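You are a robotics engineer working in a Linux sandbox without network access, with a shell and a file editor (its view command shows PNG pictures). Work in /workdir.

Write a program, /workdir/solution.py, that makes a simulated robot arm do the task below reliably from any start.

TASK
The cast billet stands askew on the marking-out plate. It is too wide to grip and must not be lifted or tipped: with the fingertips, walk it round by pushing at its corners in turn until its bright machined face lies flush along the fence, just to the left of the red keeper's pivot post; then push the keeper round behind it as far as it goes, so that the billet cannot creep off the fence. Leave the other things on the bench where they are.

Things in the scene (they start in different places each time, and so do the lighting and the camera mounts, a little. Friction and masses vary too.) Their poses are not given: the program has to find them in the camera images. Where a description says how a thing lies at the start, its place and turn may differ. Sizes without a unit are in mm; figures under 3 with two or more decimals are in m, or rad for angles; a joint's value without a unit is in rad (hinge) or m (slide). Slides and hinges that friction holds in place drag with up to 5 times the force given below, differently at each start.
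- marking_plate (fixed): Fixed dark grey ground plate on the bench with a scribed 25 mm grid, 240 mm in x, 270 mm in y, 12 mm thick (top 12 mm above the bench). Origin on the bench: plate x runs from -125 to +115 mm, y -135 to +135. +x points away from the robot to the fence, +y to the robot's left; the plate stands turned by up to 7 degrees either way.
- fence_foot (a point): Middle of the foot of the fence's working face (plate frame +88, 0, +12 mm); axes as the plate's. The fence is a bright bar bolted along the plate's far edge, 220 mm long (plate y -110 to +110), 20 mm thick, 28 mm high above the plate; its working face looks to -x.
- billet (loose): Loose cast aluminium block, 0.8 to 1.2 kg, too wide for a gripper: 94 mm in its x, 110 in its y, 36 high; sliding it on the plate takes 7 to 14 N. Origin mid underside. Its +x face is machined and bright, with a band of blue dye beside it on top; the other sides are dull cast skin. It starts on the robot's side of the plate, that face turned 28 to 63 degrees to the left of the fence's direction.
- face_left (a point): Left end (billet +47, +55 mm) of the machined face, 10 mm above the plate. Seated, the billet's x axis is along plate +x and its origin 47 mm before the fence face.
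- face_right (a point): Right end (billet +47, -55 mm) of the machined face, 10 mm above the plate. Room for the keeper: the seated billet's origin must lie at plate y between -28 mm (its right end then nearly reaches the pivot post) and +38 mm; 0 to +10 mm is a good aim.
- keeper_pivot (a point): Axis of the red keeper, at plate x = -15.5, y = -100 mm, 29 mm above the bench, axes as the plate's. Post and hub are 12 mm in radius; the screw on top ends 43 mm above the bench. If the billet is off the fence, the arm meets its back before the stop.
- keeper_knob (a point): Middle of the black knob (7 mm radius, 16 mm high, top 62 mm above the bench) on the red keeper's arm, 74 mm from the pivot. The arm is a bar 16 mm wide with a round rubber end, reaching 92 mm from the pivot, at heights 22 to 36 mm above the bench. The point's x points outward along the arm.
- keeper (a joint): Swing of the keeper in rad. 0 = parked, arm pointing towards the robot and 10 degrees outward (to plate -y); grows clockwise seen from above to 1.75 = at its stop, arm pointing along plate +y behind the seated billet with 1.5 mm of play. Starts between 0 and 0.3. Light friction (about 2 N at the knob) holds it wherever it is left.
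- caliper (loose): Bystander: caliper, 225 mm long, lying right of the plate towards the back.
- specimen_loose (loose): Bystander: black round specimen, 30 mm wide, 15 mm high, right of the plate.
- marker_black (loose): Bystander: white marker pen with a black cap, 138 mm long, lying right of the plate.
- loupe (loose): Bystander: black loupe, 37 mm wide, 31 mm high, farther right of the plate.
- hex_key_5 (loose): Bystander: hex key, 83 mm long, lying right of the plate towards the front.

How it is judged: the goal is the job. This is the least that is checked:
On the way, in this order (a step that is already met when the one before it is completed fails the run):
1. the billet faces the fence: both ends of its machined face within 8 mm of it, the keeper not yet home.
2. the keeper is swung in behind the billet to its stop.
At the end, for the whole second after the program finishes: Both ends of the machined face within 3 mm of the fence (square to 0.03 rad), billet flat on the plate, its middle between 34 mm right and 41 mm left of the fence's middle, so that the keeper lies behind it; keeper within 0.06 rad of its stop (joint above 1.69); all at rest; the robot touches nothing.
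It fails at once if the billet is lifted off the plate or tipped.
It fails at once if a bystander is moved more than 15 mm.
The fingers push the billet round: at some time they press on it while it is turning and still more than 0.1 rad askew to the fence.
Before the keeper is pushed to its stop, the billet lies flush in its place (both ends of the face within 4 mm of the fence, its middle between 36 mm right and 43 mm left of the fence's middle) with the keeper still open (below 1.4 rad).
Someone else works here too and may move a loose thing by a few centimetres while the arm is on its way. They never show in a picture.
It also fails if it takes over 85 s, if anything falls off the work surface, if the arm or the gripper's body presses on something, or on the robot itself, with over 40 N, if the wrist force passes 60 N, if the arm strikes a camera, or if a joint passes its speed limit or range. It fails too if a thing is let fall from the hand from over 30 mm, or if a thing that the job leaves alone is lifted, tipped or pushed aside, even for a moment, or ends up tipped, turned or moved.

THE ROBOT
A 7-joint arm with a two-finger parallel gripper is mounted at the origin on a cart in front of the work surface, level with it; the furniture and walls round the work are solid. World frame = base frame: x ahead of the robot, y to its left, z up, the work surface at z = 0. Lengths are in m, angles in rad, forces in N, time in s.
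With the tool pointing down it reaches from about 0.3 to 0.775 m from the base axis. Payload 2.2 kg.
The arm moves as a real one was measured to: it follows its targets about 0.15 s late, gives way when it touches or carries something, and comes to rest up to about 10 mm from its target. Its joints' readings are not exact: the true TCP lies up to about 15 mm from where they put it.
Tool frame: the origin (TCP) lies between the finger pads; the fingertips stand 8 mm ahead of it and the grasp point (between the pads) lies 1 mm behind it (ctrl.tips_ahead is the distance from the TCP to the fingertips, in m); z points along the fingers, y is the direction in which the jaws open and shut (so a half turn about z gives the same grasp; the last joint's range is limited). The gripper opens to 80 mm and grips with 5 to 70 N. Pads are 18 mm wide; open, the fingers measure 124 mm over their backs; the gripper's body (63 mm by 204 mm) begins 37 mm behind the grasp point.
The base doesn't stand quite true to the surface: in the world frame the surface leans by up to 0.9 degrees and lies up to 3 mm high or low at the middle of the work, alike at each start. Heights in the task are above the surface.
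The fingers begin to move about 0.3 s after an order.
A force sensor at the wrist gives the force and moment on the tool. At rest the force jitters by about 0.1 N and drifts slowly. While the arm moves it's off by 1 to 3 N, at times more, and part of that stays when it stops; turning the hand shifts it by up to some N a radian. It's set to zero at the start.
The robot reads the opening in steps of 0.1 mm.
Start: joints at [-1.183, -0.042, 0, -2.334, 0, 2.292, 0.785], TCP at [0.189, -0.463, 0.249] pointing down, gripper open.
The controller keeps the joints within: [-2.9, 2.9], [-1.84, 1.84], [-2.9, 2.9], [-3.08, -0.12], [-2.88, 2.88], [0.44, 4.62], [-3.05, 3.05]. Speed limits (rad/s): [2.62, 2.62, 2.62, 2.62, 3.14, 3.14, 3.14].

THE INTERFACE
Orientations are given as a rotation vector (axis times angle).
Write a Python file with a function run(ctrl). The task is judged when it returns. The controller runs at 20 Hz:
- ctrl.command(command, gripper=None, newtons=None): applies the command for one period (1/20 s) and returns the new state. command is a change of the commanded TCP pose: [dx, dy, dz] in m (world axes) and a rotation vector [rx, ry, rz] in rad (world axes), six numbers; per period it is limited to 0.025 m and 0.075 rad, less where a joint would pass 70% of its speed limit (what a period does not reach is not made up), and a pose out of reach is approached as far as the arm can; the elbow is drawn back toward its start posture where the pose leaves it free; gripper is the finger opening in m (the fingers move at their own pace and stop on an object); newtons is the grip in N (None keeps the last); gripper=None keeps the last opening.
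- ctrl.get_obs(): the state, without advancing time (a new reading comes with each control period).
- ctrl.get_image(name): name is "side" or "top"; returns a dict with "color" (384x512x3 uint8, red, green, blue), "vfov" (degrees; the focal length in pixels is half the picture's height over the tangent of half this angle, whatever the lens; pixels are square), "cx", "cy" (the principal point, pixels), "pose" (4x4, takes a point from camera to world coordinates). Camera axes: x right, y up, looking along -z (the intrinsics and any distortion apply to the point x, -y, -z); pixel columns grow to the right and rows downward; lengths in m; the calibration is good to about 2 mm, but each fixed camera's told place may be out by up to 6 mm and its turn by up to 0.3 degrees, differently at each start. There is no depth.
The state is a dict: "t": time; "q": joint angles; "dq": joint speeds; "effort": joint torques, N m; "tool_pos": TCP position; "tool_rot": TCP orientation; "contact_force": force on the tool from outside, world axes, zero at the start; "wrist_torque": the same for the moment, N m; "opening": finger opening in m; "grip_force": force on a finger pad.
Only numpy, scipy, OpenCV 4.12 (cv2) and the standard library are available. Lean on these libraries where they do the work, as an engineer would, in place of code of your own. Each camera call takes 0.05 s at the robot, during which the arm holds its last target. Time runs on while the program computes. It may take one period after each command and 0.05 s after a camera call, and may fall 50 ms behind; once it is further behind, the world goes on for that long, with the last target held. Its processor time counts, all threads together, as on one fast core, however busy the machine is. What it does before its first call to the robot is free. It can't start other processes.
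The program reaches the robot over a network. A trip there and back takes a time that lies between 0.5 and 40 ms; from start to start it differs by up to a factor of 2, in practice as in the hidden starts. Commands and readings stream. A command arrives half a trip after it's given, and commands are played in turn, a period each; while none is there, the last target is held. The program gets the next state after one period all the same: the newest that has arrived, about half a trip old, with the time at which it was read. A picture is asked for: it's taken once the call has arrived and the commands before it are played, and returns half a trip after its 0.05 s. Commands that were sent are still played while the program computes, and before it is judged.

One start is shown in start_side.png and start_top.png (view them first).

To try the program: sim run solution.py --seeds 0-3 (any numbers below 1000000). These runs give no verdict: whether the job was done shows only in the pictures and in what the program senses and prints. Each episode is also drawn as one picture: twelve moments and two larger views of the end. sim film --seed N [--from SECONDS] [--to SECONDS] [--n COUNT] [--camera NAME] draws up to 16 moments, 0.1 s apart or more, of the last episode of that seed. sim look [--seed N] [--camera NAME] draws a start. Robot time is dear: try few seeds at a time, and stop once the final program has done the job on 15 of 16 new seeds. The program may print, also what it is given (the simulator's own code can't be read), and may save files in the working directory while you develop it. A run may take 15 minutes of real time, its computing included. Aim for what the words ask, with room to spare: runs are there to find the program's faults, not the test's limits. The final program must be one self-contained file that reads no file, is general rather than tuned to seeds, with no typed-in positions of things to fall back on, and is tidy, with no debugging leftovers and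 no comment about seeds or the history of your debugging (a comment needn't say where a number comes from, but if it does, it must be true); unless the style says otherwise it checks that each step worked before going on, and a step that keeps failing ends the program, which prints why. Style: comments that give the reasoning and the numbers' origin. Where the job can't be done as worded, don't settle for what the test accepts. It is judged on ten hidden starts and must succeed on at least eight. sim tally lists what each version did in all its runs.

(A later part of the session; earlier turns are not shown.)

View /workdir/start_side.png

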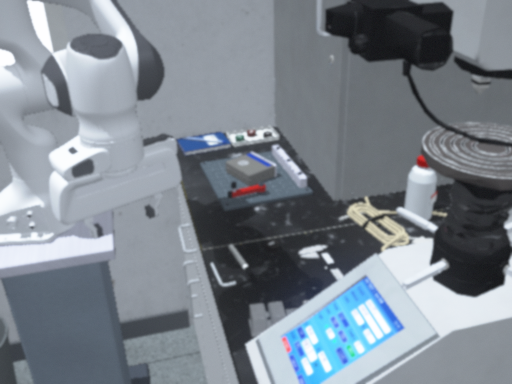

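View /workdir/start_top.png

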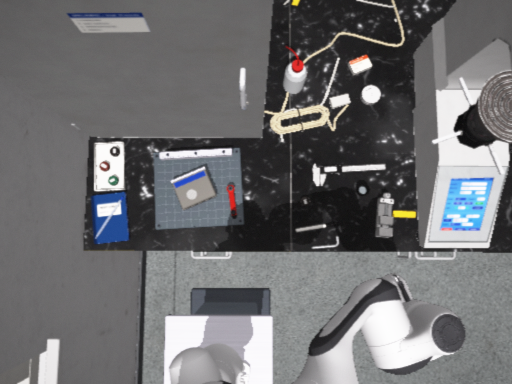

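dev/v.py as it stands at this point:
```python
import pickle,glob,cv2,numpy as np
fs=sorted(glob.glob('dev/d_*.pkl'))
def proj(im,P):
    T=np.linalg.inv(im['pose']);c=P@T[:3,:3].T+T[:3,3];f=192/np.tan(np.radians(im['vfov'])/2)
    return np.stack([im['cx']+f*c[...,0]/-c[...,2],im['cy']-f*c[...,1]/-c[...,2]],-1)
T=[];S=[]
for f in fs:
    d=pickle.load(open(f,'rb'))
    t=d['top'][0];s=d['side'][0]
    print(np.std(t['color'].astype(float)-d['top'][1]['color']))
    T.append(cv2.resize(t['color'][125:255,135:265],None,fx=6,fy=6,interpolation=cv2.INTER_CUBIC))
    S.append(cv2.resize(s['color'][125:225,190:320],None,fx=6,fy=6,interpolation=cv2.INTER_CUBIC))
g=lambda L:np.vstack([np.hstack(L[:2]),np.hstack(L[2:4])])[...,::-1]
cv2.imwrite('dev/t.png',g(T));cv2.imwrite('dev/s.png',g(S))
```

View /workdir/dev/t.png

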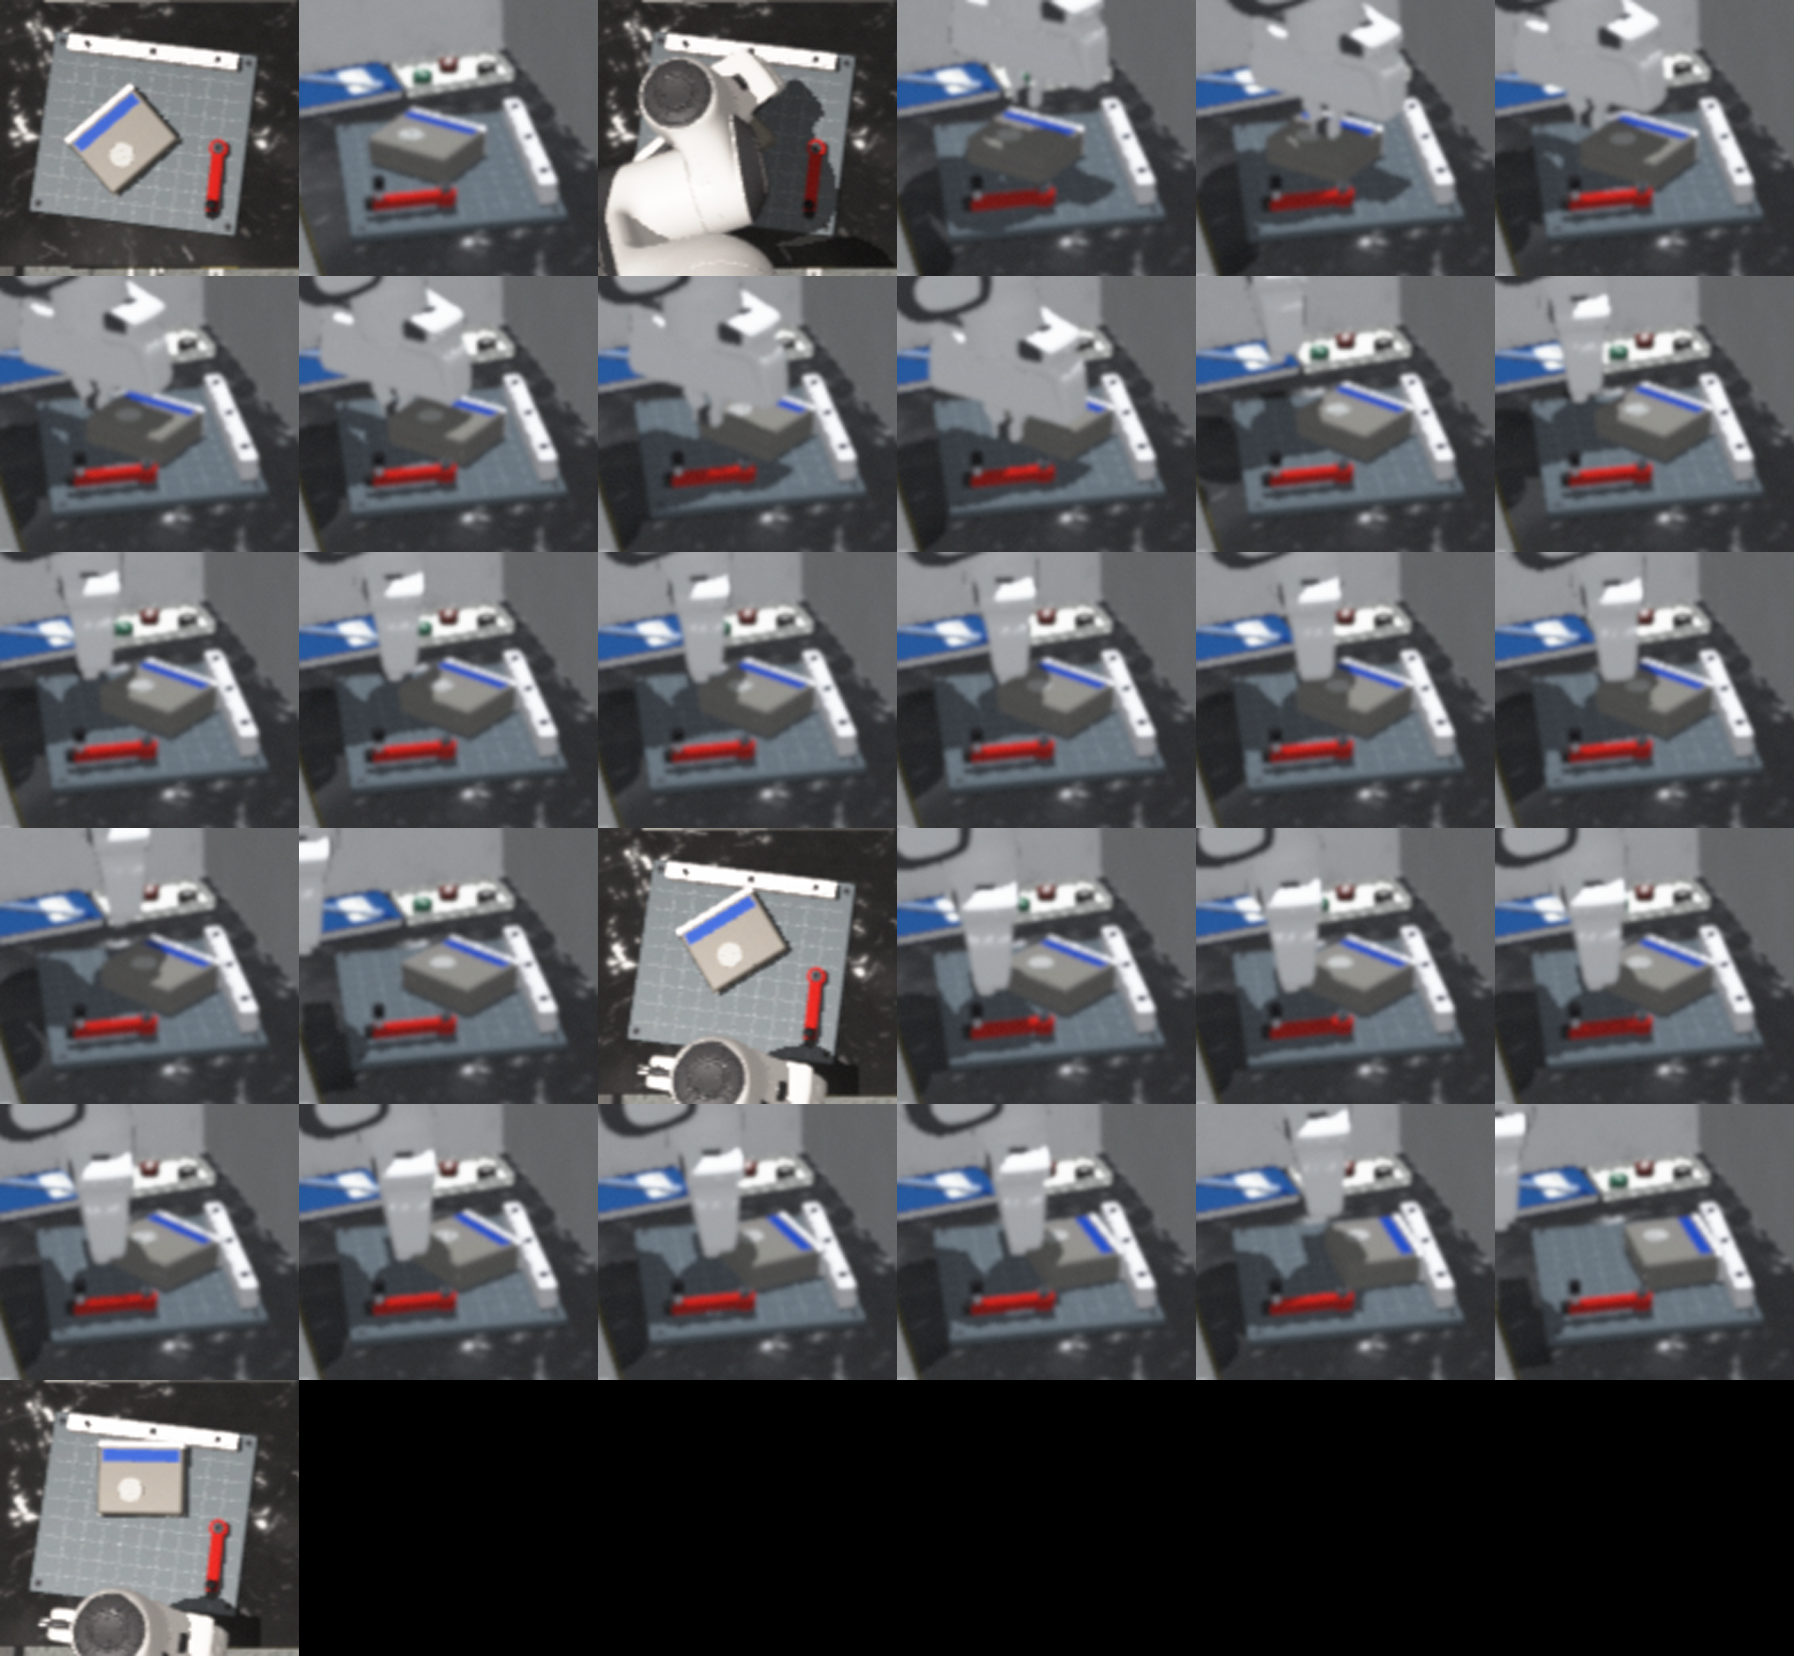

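```bash
cd /workdir; cat > solution.py <<'E'
"""Walk the billet round to the fence by its corners, then close the keeper.

1. The top camera finds the plate (by its fence), the billet (by its blue band)
   and the keeper (by its red arm).
2. Light touches on the billet's top, left side and back tie the arm's readings
   to the camera's, which may differ by some 20 mm.
3. The shut fingertips push at one corner after another, with a fresh look and a
   fresh plan after each push, until the billet is nearly square and in line.
4. The parted fingertips slide it up to the fence and press it flush.
5. The shut fingertips sweep the keeper round to its stop.

Lengths are in m, angles in rad. Unless said otherwise, points are in the plate's
frame with heights above the bench, and a pose is (x, y, angle).
"""
from collections import deque, namedtuple

import cv2
import numpy as np
from scipy.spatial.transform import Rotation

cv2.setNumThreads(1)

# Geometry given in the task.
FENCE_X, FENCE_TOP = 0.088, 0.040
FENCE_HALF = np.array([0.010, 0.110])
BILLET_HALF = np.array([0.047, 0.055])
BILLET_TOP = 0.048
AIM_Y = 0.005
PIVOT = np.array([-0.0155, -0.100])
POST_RADIUS = 0.012
KEEPER_LENGTH, KEEPER_HALF_WIDTH = 0.092, 0.008
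KEEPER_PARKED = np.radians(190)
KEEPER_STOP = 1.75
TIME_LIMIT = 85.0

# Geometry measured in the top camera's pictures.
BOLT_Y = 0.085                          # three dark bolts on the fence: 0 and +-this
BAND_X = 0.027                          # blue band's middle, ahead of the billet's origin
BAND_SIZE = np.array([0.016, 0.098])

# The hand. It keeps the plate's heading throughout, so that its narrow side
# faces the cabinet behind the fence.
FINGER_HALF = 0.009     # the shut fingertips are taken as a square as wide as a pad
LEVER = 0.19            # wrist sensor to fingertips, measured as moment over force
PERIOD = 0.05
LAG_PERIODS = 3         # the arm follows 0.15 s late

# Heights of the fingertips. The gripper's body is 46 mm above them, so at
# WORK_Z it clears the knob (62 mm) while they overlap the keeper's arm (22-36 mm).
WORK_Z = 0.027
HOVER_Z = 0.058
TRAVEL_Z = 0.075
LOOKOUT = np.array([-0.175, 0.020, 0.090])  # here the arm hides nothing from above

# Forces, N. The billet was measured to slide at 3 to 4 N; the task says up to 14.
TOUCH_FORCE = 1.1
LANDING_FORCE = 4.0
PUSH_LIMIT = 20.0
SEAT_FORCE = 18.0
KEEPER_FORCE = 20.0     # its friction needs at most 10 N at the knob, 13 N where we push
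BUMP_FORCE = 30.0


class Failure(Exception):
    """A step that cannot be completed."""


def rot(angle):
    c, s = np.cos(angle), np.sin(angle)
    return np.array([[c, -s], [s, c]])


def unit(angle):
    return np.stack([np.cos(angle), np.sin(angle)], -1)


def turned(vectors, angles):
    """Plane vectors turned by angles, with broadcasting."""
    c, s = np.cos(angles), np.sin(angles)
    x, y = vectors[..., 0], vectors[..., 1]
    return np.stack([c * x - s * y, s * x + c * y], -1)


def keeper_direction(swing):
    return unit(KEEPER_PARKED - swing)


def describe(billet):
    return f"x {billet[0] * 1e3:.1f} mm, y {billet[1] * 1e3:.1f} mm, {billet[2]:.3f} rad"


# ---------------------------------------------------------------- vision

def rectify(picture, frame, xs, ys, height):
    """The picture resampled on a level grid in `frame` (a world pose), and that grid."""
    grid = np.stack(np.meshgrid(xs, ys, indexing="ij"), -1)
    world = np.dstack([grid @ rot(frame[2]).T + frame[:2], np.full(grid.shape[:2], height)])
    pose, color = picture["pose"], picture["color"]
    seen = (world - pose[:3, 3]) @ pose[:3, :3]
    focal = color.shape[0] / 2 / np.tan(np.radians(picture["vfov"]) / 2)
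    u = picture["cx"] - focal * seen[..., 0] / seen[..., 2]
    v = picture["cy"] + focal * seen[..., 1] / seen[..., 2]
    return cv2.remap(color.astype(np.float32), u.astype(np.float32), v.astype(np.float32),
                     cv2.INTER_LINEAR), grid


def find_plate(picture):
    """The plate's world pose: match a bright bar, then refine on its three bolts."""
    cell, rows, cols = 0.002, 20, 70
    image, grid = rectify(picture, np.zeros(3), np.arange(0.35, 0.80, cell),
                          np.arange(-0.40, 0.40, cell), FENCE_TOP)
    whiteness = image.min(2)
    patch = cell * np.stack(np.mgrid[-rows:rows + 1, -cols:cols + 1], -1)
    matches = []
    for angle in np.radians(np.arange(-10, 11, 2)):
        local = patch @ rot(angle)
        bar = np.clip((FENCE_HALF - abs(local)) / cell + 0.5, 0, 1).prod(-1)
        grey_plate = (local[..., 0] < 0.012) & (abs(local[..., 1]) < 0.135)
        template = (bar + 0.35 * grey_plate).astype(np.float32)
        _, score, _, (j, i) = cv2.minMaxLoc(
            cv2.matchTemplate(whiteness, template, cv2.TM_CCOEFF_NORMED))
        matches.append((score, np.r_[grid[i + rows, j + cols], angle]))
    score, fence = max(matches, key=lambda match: match[0])
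    if score < 0.65:    # true matches score about 0.9
        return None

    bolts = []
    for y in (-BOLT_Y, 0, BOLT_Y):
        image, grid = rectify(picture, fence, np.linspace(-0.006, 0.006, 25),
                              y + np.linspace(-0.010, 0.010, 41), FENCE_TOP)
        grey = cv2.GaussianBlur(image.mean(2), (0, 0), 2)
        dark = np.median(grey, axis=1, keepdims=True) - grey
        weight = np.maximum(dark - 0.4 * dark.max(), 0) + 1e-9
        bolts.append(np.average(grid.reshape(-1, 2), axis=0, weights=weight.ravel()))
    along = bolts[2] - bolts[0]
    middle = fence[:2] + rot(fence[2]) @ np.mean(bolts, 0)
    angle = fence[2] + np.arctan2(-along[0], along[1])
    return np.r_[middle - (FENCE_X + FENCE_HALF[0]) * unit(angle), angle]


def dominance(image, channel):
    """How far one colour stands out, relative to brightness so that shadows don't count."""
    others = (image.sum(2) - image[..., channel]) / 2
    return (image[..., channel] - others) / (image[..., channel] + 15)


def find_billet(picture, plate):
    """The billet's pose from the blue band, or None unless the whole band shows."""
    image, grid = rectify(picture, plate, np.arange(-0.14, 0.10, 0.001),
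                          np.arange(-0.15, 0.15, 0.001), BILLET_TOP)
    blue = dominance(image, 2)
    level = max(0.2, 0.55 * np.percentile(blue, 99))    # the band fills 2% of the grid
    count, labels, stats, _ = cv2.connectedComponentsWithStats((blue > level).astype(np.uint8))
    for label in 1 + np.argsort(-stats[1:count, cv2.CC_STAT_AREA])[:3]:
        points = grid[labels == label]
        if len(points) < 500:
            break
        variances, axes = np.linalg.eigh(np.cov(points.T))
        if np.all(abs(np.sqrt(12 * variances) - BAND_SIZE) < [0.005, 0.008]):
            # The band has no front or back, but the face is within 90 degrees of the fence.
            ahead = axes[:, 0] * np.sign(axes[0, 0])
            return np.r_[points.mean(0) - BAND_X * ahead, np.arctan2(ahead[1], ahead[0])]
    return None


def find_keeper(picture, plate):
    """The keeper's swing from the red between hub and knob, or None."""
    span = np.arange(-0.065, 0.065, 0.001)
    image, grid = rectify(picture, plate, PIVOT[0] + span, PIVOT[1] + span, 0.031)
    spokes = grid - PIVOT
    radius = np.linalg.norm(spokes, axis=-1)
    red = (dominance(image, 0) > 0.35) & (radius > 0.020) & (radius < 0.060)
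    if red.sum() < 300:     # the whole stretch covers 640 cells
        return None
    x, y = spokes[red].mean(0)
    return (KEEPER_PARKED - np.arctan2(y, x) + np.pi) % (2 * np.pi) - np.pi


def face_gaps(billet):
    """Distances of the machined face's two ends from the fence."""
    ends = billet[:2] + turned(BILLET_HALF * [[1, 1], [1, -1]], billet[2])
    return FENCE_X - ends[:, 0]


# ---------------------------------------------------------------- planning

# All in the billet's frame: where the fingertips meet a side, that side's inward
# normal, how far they then move, and the billet's resulting change of pose.
Push = namedtuple("Push", "corner point normal stroke effect")

CORNER_INSET = 0.014    # keeps the fingertips on the side despite a few mm of error
GYRATION = 0.040        # mean radius of the sliding friction under a block this size
MAX_TURN = 0.40         # per push; beyond this the model's errors pile up
STANDOFF = 0.014        # the fingertips come down this far from the side


def corner_pushes():
    """Straight pushes near the corners of the three cast sides, with their effects.

    Quasi-static model with an ellipsoidal friction limit: a fingertip that sticks
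    at r and moves by v turns the block by (r x v) / (GYRATION^2 + r^2).
    """
    x, y = BILLET_HALF
    places = [("back left", (-x, y - CORNER_INSET), (1, 0)),
              ("back right", (-x, CORNER_INSET - y), (1, 0)),
              ("front left", (x - CORNER_INSET, y), (0, -1)),
              ("back left", (CORNER_INSET - x, y), (0, -1)),
              ("front right", (x - CORNER_INSET, -y), (0, 1)),
              ("back right", (CORNER_INSET - x, -y), (0, 1))]
    step, pushes = 0.001, []
    for corner, point, normal in places:
        point, normal = np.array(point), np.array(normal, float)
        outward = np.sign(np.linalg.det([normal, point]))
        for slant in (-0.15, 0.1, 0.35):
            heading = rot(outward * slant) @ normal
            pose = np.zeros(3)
            for count in range(1, 66):
                r = rot(pose[2]) @ point
                turn = step * np.linalg.det([r, heading]) / (GYRATION ** 2 + r @ r)
                shift = step * heading - turn * np.array([-r[1], r[0]])
                pose = pose + np.r_[shift, turn]
                # The force lies along the shift; too far off the normal, the finger slips.
                sticks = shift @ rot(pose[2]) @ normal > np.cos(0.6) * np.linalg.norm(shift)
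                if not sticks or abs(pose[2]) > MAX_TURN:
                    break
                if count % 5 == 0 and count >= 10:
                    pushes.append(Push(corner, point, normal, count * step * heading, pose))
    return pushes


def finger_place(point, normal):
    """Middle of the square fingertips whose leading edge is at `point` on a side."""
    return point - FINGER_HALF * np.clip(normal / 0.1, -1, 1)


def hazard(after, finger_points, swing):
    """Depth by which billet poses and fingertip places intrude where they shouldn't be."""
    reach = abs(unit(after[..., 2])) @ BILLET_HALF
    depth = np.maximum(after[..., 0] + reach - (FENCE_X - 0.002), 0)
    depth += np.maximum(-0.070 - after[..., 0], 0) + np.maximum(after[..., 1] - 0.075, 0)
    for radius in np.linspace(0, KEEPER_LENGTH - KEEPER_HALF_WIDTH, 4):
        spot = PIVOT + radius * keeper_direction(swing)
        outside = abs(turned(spot - after[..., :2], -after[..., 2])) - BILLET_HALF
        depth += np.maximum(POST_RADIUS + 0.006 - np.linalg.norm(outside.clip(0), axis=-1), 0)
        for finger in finger_points:
            depth += np.maximum(0.035 - np.linalg.norm(finger - spot, axis=-1), 0)
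    for finger in finger_points:    # further out, the wrist nears the cabinet
        depth += np.maximum(finger[..., 0] - 0.030, 0)
    return depth


def plan_push(pushes, billet, swing, last_corner):
    """First push of the best walk (beam search) to a pose square and in line."""
    effects = np.array([p.effect for p in pushes])
    corners = np.array([p.corner for p in pushes])
    finger_paths = (np.array([p.point - (STANDOFF + FINGER_HALF) * p.normal for p in pushes]),
                    np.array([p.point - FINGER_HALF * p.normal + p.stroke for p in pushes]))
    poses, spent, previous, first = billet[None], np.zeros(1), np.array([last_corner]), None
    best = (np.inf, None)
    for _ in range(4):
        xy, angle = poses[:, None, :2], poses[:, None, 2]
        after = np.dstack([xy + turned(effects[:, :2], angle), angle + effects[:, 2]])
        fingers = [xy + turned(path, angle) for path in finger_paths]
        # A push costs as much as missing by 8 mm or 0.08 rad; using a corner twice running, more.
        cost = (spent[:, None] + 1 + 2 * (previous[:, None] == corners)
                + hazard(after, fingers, swing) / 0.001)
        total = cost + (after[..., 2] / 0.08) ** 2 + ((after[..., 1] - AIM_Y) / 0.008) ** 2
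        parent, choice = np.unravel_index(np.argsort(total, axis=None)[:200], total.shape)
        first = choice if first is None else first[parent]
        poses, spent, previous = after[parent, choice], cost[parent, choice], corners[choice]
        best = min(best, (total[parent[0], choice[0]], first[0]))
    return pushes[best[1]]


# ---------------------------------------------------------------- motion

class Arm:
    """Moves the fingertips in the plate's frame, as the top camera sees that frame."""

    def __init__(self, ctrl, plate):
        self.ctrl = ctrl
        self.axes = Rotation.from_euler("z", plate[2]).as_matrix()
        self.origin = np.r_[plate[:2], ctrl.tips_ahead]
        self.offset = np.zeros(3)   # arm's reading less the camera's, found by touch
        self.trim = np.zeros(3)     # integral action against joint friction and load
        self.opening = 0.0
        self.state = ctrl.get_obs()
        self.sent = self.state["tool_pos"].copy()
        self.target = self.tip
        self.trail = deque([self.target], maxlen=LAG_PERIODS + 1)
        self.loads = deque([self.load()], maxlen=3)

    @property
    def tip(self):
        return (self.state["tool_pos"] - self.origin) @ self.axes - self.offset

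    def load(self):
        """Force on the fingertips. Sideways it is taken from the moment, which is less noisy."""
        moment = self.state["wrist_torque"] @ self.axes
        return np.array([-moment[1] / LEVER, moment[0] / LEVER, self.state["contact_force"][2]])

    def tare(self):
        return np.mean(self.loads, 0)

    def correct(self, error):
        """Take in that the fingertips read `error` more than where they are."""
        self.offset = self.offset + error
        self.target = self.target - error
        self.trail = deque((point - error for point in self.trail), maxlen=self.trail.maxlen)

    def step(self, target, turn=(0, 0, 0)):
        if self.state["t"] > TIME_LIMIT - 1:
            raise Failure("out of time")
        change = self.origin + self.axes @ (target + self.offset + self.trim) - self.sent
        change *= min(1, 0.024 / (np.linalg.norm(change) + 1e-9))
        self.state = self.ctrl.command(np.r_[change, turn], gripper=self.opening, newtons=40)
        self.sent += change
        self.target = target
        self.trail.append(target)
        self.loads.append(self.load())
        # At speed the lag is too uncertain for the error to mean anything.
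        if np.linalg.norm(target - self.trail[0]) < 0.07 * LAG_PERIODS * PERIOD:
            self.trim = np.clip(self.trim + 0.15 * (self.trail[0] - self.tip), -0.015, 0.015)

    def settle(self, tolerance=0.003, periods=12):
        for count in range(periods):
            self.step(self.target)
            if count >= LAG_PERIODS and np.linalg.norm(self.tip - self.target) < tolerance:
                break

    def move(self, goal, turn=np.zeros(3)):
        """Free move with a cosine profile, within 0.35 m/s and 1.2 m/s^2."""
        start, goal = self.target, np.asarray(goal, float)
        distance = np.linalg.norm(goal - start)
        duration = max(np.pi / 2 * distance / 0.35, np.pi * np.sqrt(distance / 2.4), PERIOD)
        shares = (1 - np.cos(np.linspace(0, np.pi, int(duration / PERIOD) + 2))) / 2
        for share, gain in zip(shares[1:], np.diff(shares)):
            self.step(start + share * (goal - start), gain * turn)
            if np.linalg.norm(self.state["contact_force"]) > BUMP_FORCE:
                self.relax()
                self.settle()
                raise Failure("the hand bumped into something")

    def come_in(self):
        """From the start posture to the lookout, turning the hand to the plate's heading."""
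        down = Rotation.from_matrix(self.axes) * Rotation.from_euler("x", np.pi)
        self.move(LOOKOUT, (down * Rotation.from_rotvec(self.state["tool_rot"]).inv()).as_rotvec())

    def travel(self, goal):
        """Up, across and down to `goal`, above everything on the plate."""
        if self.target[2] < TRAVEL_Z:
            self.move(np.r_[self.target[:2], TRAVEL_Z])
        if np.linalg.norm(goal[:2] - self.target[:2]) > 0.001:
            self.move(np.r_[goal[:2], max(goal[2], TRAVEL_Z)])
        self.move(goal)

    def follow(self, path, stop):
        """Step along `path`; True as soon as stop(load) holds."""
        for target in path:
            self.step(target)
            if stop(self.loads[-1]):
                return True
        return False

    def line(self, goal, speed):
        count = int(np.linalg.norm(goal - self.target) / (speed * PERIOD)) + 2
        return np.r_[np.linspace(self.target, goal, count)[1:], [goal] * LAG_PERIODS]

    def relax(self):
        """Stop pressing: aim at where the fingertips are."""
        self.target = self.tip
        self.trail.extend([self.target] * self.trail.maxlen)
        self.trim = np.zeros(3)

    def lower(self, height, speed):
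        """Go down to `height`; if the fingertips land on something, return where."""
        zero = self.tare()
        if not self.follow(self.line(np.r_[self.target[:2], height], speed),
                           lambda load: load[2] - zero[2] > LANDING_FORCE):
            return None
        self.relax()
        return self.tip

    def get_down(self, place):
        """Bring the fingertips to working height at `place`; False if something is under them."""
        self.travel(np.r_[place, HOVER_Z])
        self.settle()
        if self.lower(WORK_Z, 0.04) is not None:
            print("the fingertips landed on something; looking again")
            return False
        return True

    def feel(self, heading, reach, zero):
        """Creep along `heading` until the fingertips touch; return where, or None."""
        goal = self.target + reach * np.r_[heading, 0]
        touched = self.follow(self.line(goal, 0.025),
                              lambda load: (zero - load)[:2] @ heading > TOUCH_FORCE)
        return self.tip[:2] if touched else None

    def back_off(self, heading):
        """Leave a contact sideways before rising, so that nothing is dragged upwards."""
        self.relax()
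        self.move(np.r_[self.target[:2] - 0.014 * heading, WORK_Z])
        self.settle(periods=2)


def harder_than(force, zero):
    return lambda load: np.linalg.norm(load - zero) > force


# ---------------------------------------------------------------- the job

class Job:
    def __init__(self, ctrl):
        self.pushes = corner_pushes()
        self.ctrl = ctrl
        for _ in range(3):
            self.plate = find_plate(ctrl.get_image("top"))
            if self.plate is not None:
                break
        else:
            raise Failure("the fence is not to be seen")
        self.arm = Arm(ctrl, self.plate)
        self.billet = self.swing = None

    def look(self):
        """Clear the top camera's view and find the billet and the keeper."""
        for aside in ([0, 0, 0], [-0.030, 0.050, 0], [-0.030, -0.080, 0]):
            self.arm.travel(LOOKOUT + aside)
            self.arm.settle(tolerance=0.015)
            picture = self.ctrl.get_image("top")
            self.billet = find_billet(picture, self.plate)
            self.swing = find_keeper(picture, self.plate)
            if self.billet is not None and self.swing is not None:
                print(f"{self.arm.state['t']:.1f} s: billet {describe(self.billet)}; "
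                      f"keeper {self.swing:.3f} rad")
                return
        raise Failure("the billet or the keeper is not to be seen")

    def side(self, point, normal):
        """Fingertip place and heading for touching a point given in the billet's frame."""
        normal = rot(self.billet[2]) @ normal
        return finger_place(self.billet[:2] + rot(self.billet[2]) @ point, normal), normal

    def touch_billet(self, margin):
        """Correct the arm's readings on the top and two sides; False if a touch fails."""
        arm = self.arm
        arm.travel(np.r_[self.billet[:2], TRAVEL_Z])
        arm.settle()
        landed = arm.lower(BILLET_TOP - 0.020, 0.02)
        if landed is None:
            return False
        arm.correct(np.array([0, 0, landed[2] - BILLET_TOP]))
        for point, normal in (((0, BILLET_HALF[1]), (0, -1)), ((-BILLET_HALF[0], 0.020), (1, 0))):
            place, heading = self.side(point, normal)
            if not arm.get_down(place - margin * heading):
                return False
            touched = arm.feel(heading, 2 * margin, arm.tare())
            arm.back_off(heading)
            if touched is None:
                return False
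            arm.correct(np.r_[(touched - place) @ heading * heading, 0])
        return True

    def calibrate(self):
        """The touches only count if the billet lay still: someone else may move it."""
        for margin in (0.027, 0.032, 0.037):
            before = self.billet
            touched = self.touch_billet(margin)
            self.look()
            if touched and np.all(abs(self.billet - before) < [0.006, 0.006, 0.08]):
                print("arm less camera, mm:", np.round(self.arm.offset * 1e3, 1))
                return
            print("a touch failed or the billet moved; touching again")
            self.arm.correct(-self.arm.offset)
        raise Failure("the billet could not be found by touch")

    def push_corner(self, push):
        arm = self.arm
        place, heading = self.side(push.point, push.normal)
        if not arm.get_down(place - STANDOFF * heading):
            return
        zero = arm.tare()
        touched = arm.feel(heading, STANDOFF + 0.010, zero)
        if touched is None:
            print("the billet was not where it had been seen")
        else:
            end = np.r_[touched + rot(self.billet[2]) @ push.stroke, WORK_Z]
            if arm.follow(arm.line(end, 0.035), harder_than(PUSH_LIMIT, zero)):
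                print("the billet would go no further")
        arm.back_off(heading)

    def press_home(self):
        """Slide the billet up to the fence with a fingertip towards each back corner.

        Two contacts keep it from veering off, and the fence does the last of the squaring.
        """
        arm, ahead = self.arm, np.array([1.0, 0.0])
        back = self.billet[:2] - BILLET_HALF[0] * unit(self.billet[2])
        clear = FINGER_HALF + STANDOFF + BILLET_HALF[1] * abs(np.sin(self.billet[2]))
        arm.opening = 0.055
        if arm.get_down(np.array([back[0] - clear, self.billet[1]])):
            stop = harder_than(SEAT_FORCE, arm.tare())
            home = np.array([FENCE_X - 2 * BILLET_HALF[0] - FINGER_HALF, self.billet[1], WORK_Z])
            # The arm gives about 1 mm per N, so it must be aimed well past the fence.
            if not arm.follow(arm.line(home - [0.005, 0, 0], 0.04)[:-LAG_PERIODS], stop):
                arm.follow(arm.line(home + [0.025, 0, 0], 0.02), stop)
            arm.back_off(ahead)
        arm.travel(np.r_[arm.target[:2], TRAVEL_Z])
        arm.opening = 0.0

    def seated(self):
        """Flush and in line, with 10 mm to spare in the keeper's room (-28 to +38 mm)."""
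        return (face_gaps(self.billet).max() < 0.0022 and abs(self.billet[2]) < 0.025
                and -0.018 < self.billet[1] < 0.028)

    def seat_billet(self):
        last_corner = ""
        for _ in range(9):
            if self.seated():
                return
            if abs(self.billet[2]) < 0.15 and abs(self.billet[1] - AIM_Y) < 0.015:
                print("pressing the billet to the fence")
                self.press_home()
            else:
                push = plan_push(self.pushes, self.billet, self.swing, last_corner)
                last_corner = push.corner
                print(f"pushing the {push.corner} corner to turn by {push.effect[2]:.2f} rad")
                self.push_corner(push)
            self.look()
        if not self.seated():
            raise Failure(f"the billet will not seat: {describe(self.billet)}")

    def sweep_keeper(self):
        """Push on the side of the keeper's arm, inside the knob, on a circle round the pivot."""
        arm, radius = self.arm, 0.060
        start = self.swing - np.arcsin((KEEPER_HALF_WIDTH + FINGER_HALF + 0.018) / radius)
        if not arm.get_down(PIVOT + radius * keeper_direction(start)):
            return
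        stop = harder_than(KEEPER_FORCE, arm.tare())
        end = KEEPER_STOP - np.arcsin((KEEPER_HALF_WIDTH + FINGER_HALF) / radius) - 0.1
        swings = np.arange(start, end, 0.04 * PERIOD / radius)
        arc = np.c_[PIVOT + radius * keeper_direction(swings), np.full(len(swings), WORK_Z)]
        # The last stretch runs straight at the stop, and slowly.
        if not arm.follow(arc, stop):
            arm.follow(arm.line(arm.target + [0.032, 0, 0], 0.02), stop)
        spoke = arm.tip[:2] - PIVOT
        arm.back_off(unit(np.arctan2(spoke[1], spoke[0]) - np.pi / 2))

    def run(self):
        self.arm.come_in()
        self.look()
        self.calibrate()
        for _ in range(3):
            if self.swing < 0.6:
                self.seat_billet()
            print("closing the keeper")
            self.sweep_keeper()
            self.look()
            if self.swing > KEEPER_STOP - 0.04:
                break
        else:
            raise Failure(f"the keeper will not go beyond {self.swing:.2f} rad")
        if not self.seated():
            raise Failure(f"the keeper is shut but the billet is off: {describe(self.billet)}")
        self.arm.settle()
        print("done; the face's ends are off the fence by, mm:",
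              np.round(face_gaps(self.billet) * 1e3, 1))


def run(ctrl):
    try:
        Job(ctrl).run()
    except Failure as failure:
        print("stopped:", failure)
E
cat > dev/wrap.py <<'E'

_run=run
def run(ctrl):
    import pickle,time,sys
    log=[];ims=[]
    class C:
        tips_ahead=ctrl.tips_ahead
        def get_obs(s):return ctrl.get_obs()
        def get_image(s,n):
            im=ctrl.get_image(n);ims.append((ctrl.get_obs()['t'],im));return im
        def command(s,c,**k):
            o=ctrl.command(c,**k);f=sys._getframe(1);a=f.f_locals['self'];st=[]
            while f and f.f_code.co_name!='run':st.append(f.f_code.co_name);f=f.f_back
            log.append((st[::-1],o,a.target.copy(),a.trim.copy(),a.offset.copy(),a.origin,a.axes));return o
    try:_run(C())
    finally:
        n='/workdir/dev/r_%d.pkl'%(time.time()*1000);pickle.dump((log,ims),open(n,'wb'));print(n)
E
cat > dev/p.py <<'E'
import sys,time,pickle,glob;sys.path.insert(0,'.')
from solution import *
np.set_printoptions(precision=3,suppress=True)
for f in sorted(glob.glob('dev/d_*.pkl')):
    im=pickle.load(open(f,'rb'))['top'][0];p=find_plate(im);print(p,find_billet(im,p),find_keeper(im,p))
P=corner_pushes();print(len(P))
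for b in [(-.02,.025,.84),(-.026,.032,.39),(-.042,.042,.41),(-.02,.03,1.1),(-.01,.06,1.1),(-.01,-.0,1.1),(.01,0,.8),(.01,.06,.5),(-.06,.07,.4),(-.03,-.005,.4),(.041,.035,0)]:
    b=np.array(b);last='';print(b)
    for i in range(7):
        if abs(b[2])<.15 and abs(b[1]-.005)<.015:break
        t=time.time();p=plan_push(P,b,.15,last);last=p.corner
        b=np.r_[b[:2]+rot(b[2])@p.effect[:2],b[2]+p.effect[2]];print('    ',p.corner,p.normal,p.stroke,b,round(time.time()-t,2))
E
python3 dev/p.py
```

```text
[ 0.526  0.068 -0.117] [-0.019  0.025  0.842] 0.16671270993758114
[ 0.548 -0.087  0.016] [-0.026  0.032  0.388] 0.1965219613005198
[0.528 0.042 0.107] [-0.043  0.043  0.411] 0.16563548327622257
[ 0.548  0.061 -0.097] [-0.031  0.03   0.624] 0.09479807221009118
152
[-0.02   0.025  0.84 ]
     front left [ 0. -1.] [ 0.014 -0.038] [-0.008  0.007  0.448] 0.11
     back left [1. 0.] [0.04  0.004] [0.016 0.007 0.069] 0.1
[-0.026  0.032  0.39 ]
     front left [ 0. -1.] [ 0.014 -0.038] [-0.023  0.011 -0.002] 0.12
[-0.042  0.042  0.41 ]
     front left [ 0. -1.] [ 0.004 -0.045] [-0.042  0.01   0.047] 0.12
[-0.02  0.03  1.1 ]
     front left [ 0. -1.] [ 0.004 -0.045] [0.    0.005 0.737] 0.12
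     back right [0. 1.] [-0.014  0.038] [-0.01   0.024  0.345] 0.12
     front left [ 0. -1.] [ 0.012 -0.033] [-0.008  0.005  0.006] 0.13
[-0.01  0.06  1.1 ]
     back left [1. 0.] [0.033 0.012] [-0.001  0.072  0.725] 0.13
     front left [ 0. -1.] [-0.01  -0.064] [0.01  0.018 0.34 ] 0.12
     back left [1. 0.] [0.035 0.003] [0.031 0.015 0.013] 0.13
[-0.01 -0.    1.1 ]
     back left [1. 0.] [0.035 0.003] [0.007 0.013 0.773] 0.13
     front left [ 0. -1.] [ 0.004 -0.045] [ 0.019 -0.017  0.411] 0.12
     back right [0. 1.] [-0.014  0.038] [0.015 0.004 0.018] 0.13
[0.01 0.   0.8 ]
     front left [ 0. -1.] [ 0.014 -0.038] [ 0.022 -0.018  0.408] 0.13
     back right [0. 1.] [-0.014  0.038] [0.018 0.003 0.015] 0.13
[0.01 0.06 0.5 ]
     front left [ 0. -1.] [-0.008 -0.054] [0.009 0.012 0.19 ] 0.13
     back left [1. 0.] [ 0.025 -0.004] [0.028 0.004 0.019] 0.13
[-0.06  0.07  0.4 ]
     front left [ 0. -1.] [-0.01  -0.064] [-0.067  0.015  0.014] 0.13
[-0.03  -0.005  0.4  ]
     back left [1. 0.] [0.033 0.012] [-0.016 -0.002  0.025] 0.13
[0.041 0.035 0.   ]
     back left [ 0. -1.] [ 0.001 -0.01 ] [0.045 0.027 0.045] 0.13
     back left [ 0. -1.] [ 0.001 -0.01 ] [0.049 0.018 0.09 ] 0.13
```

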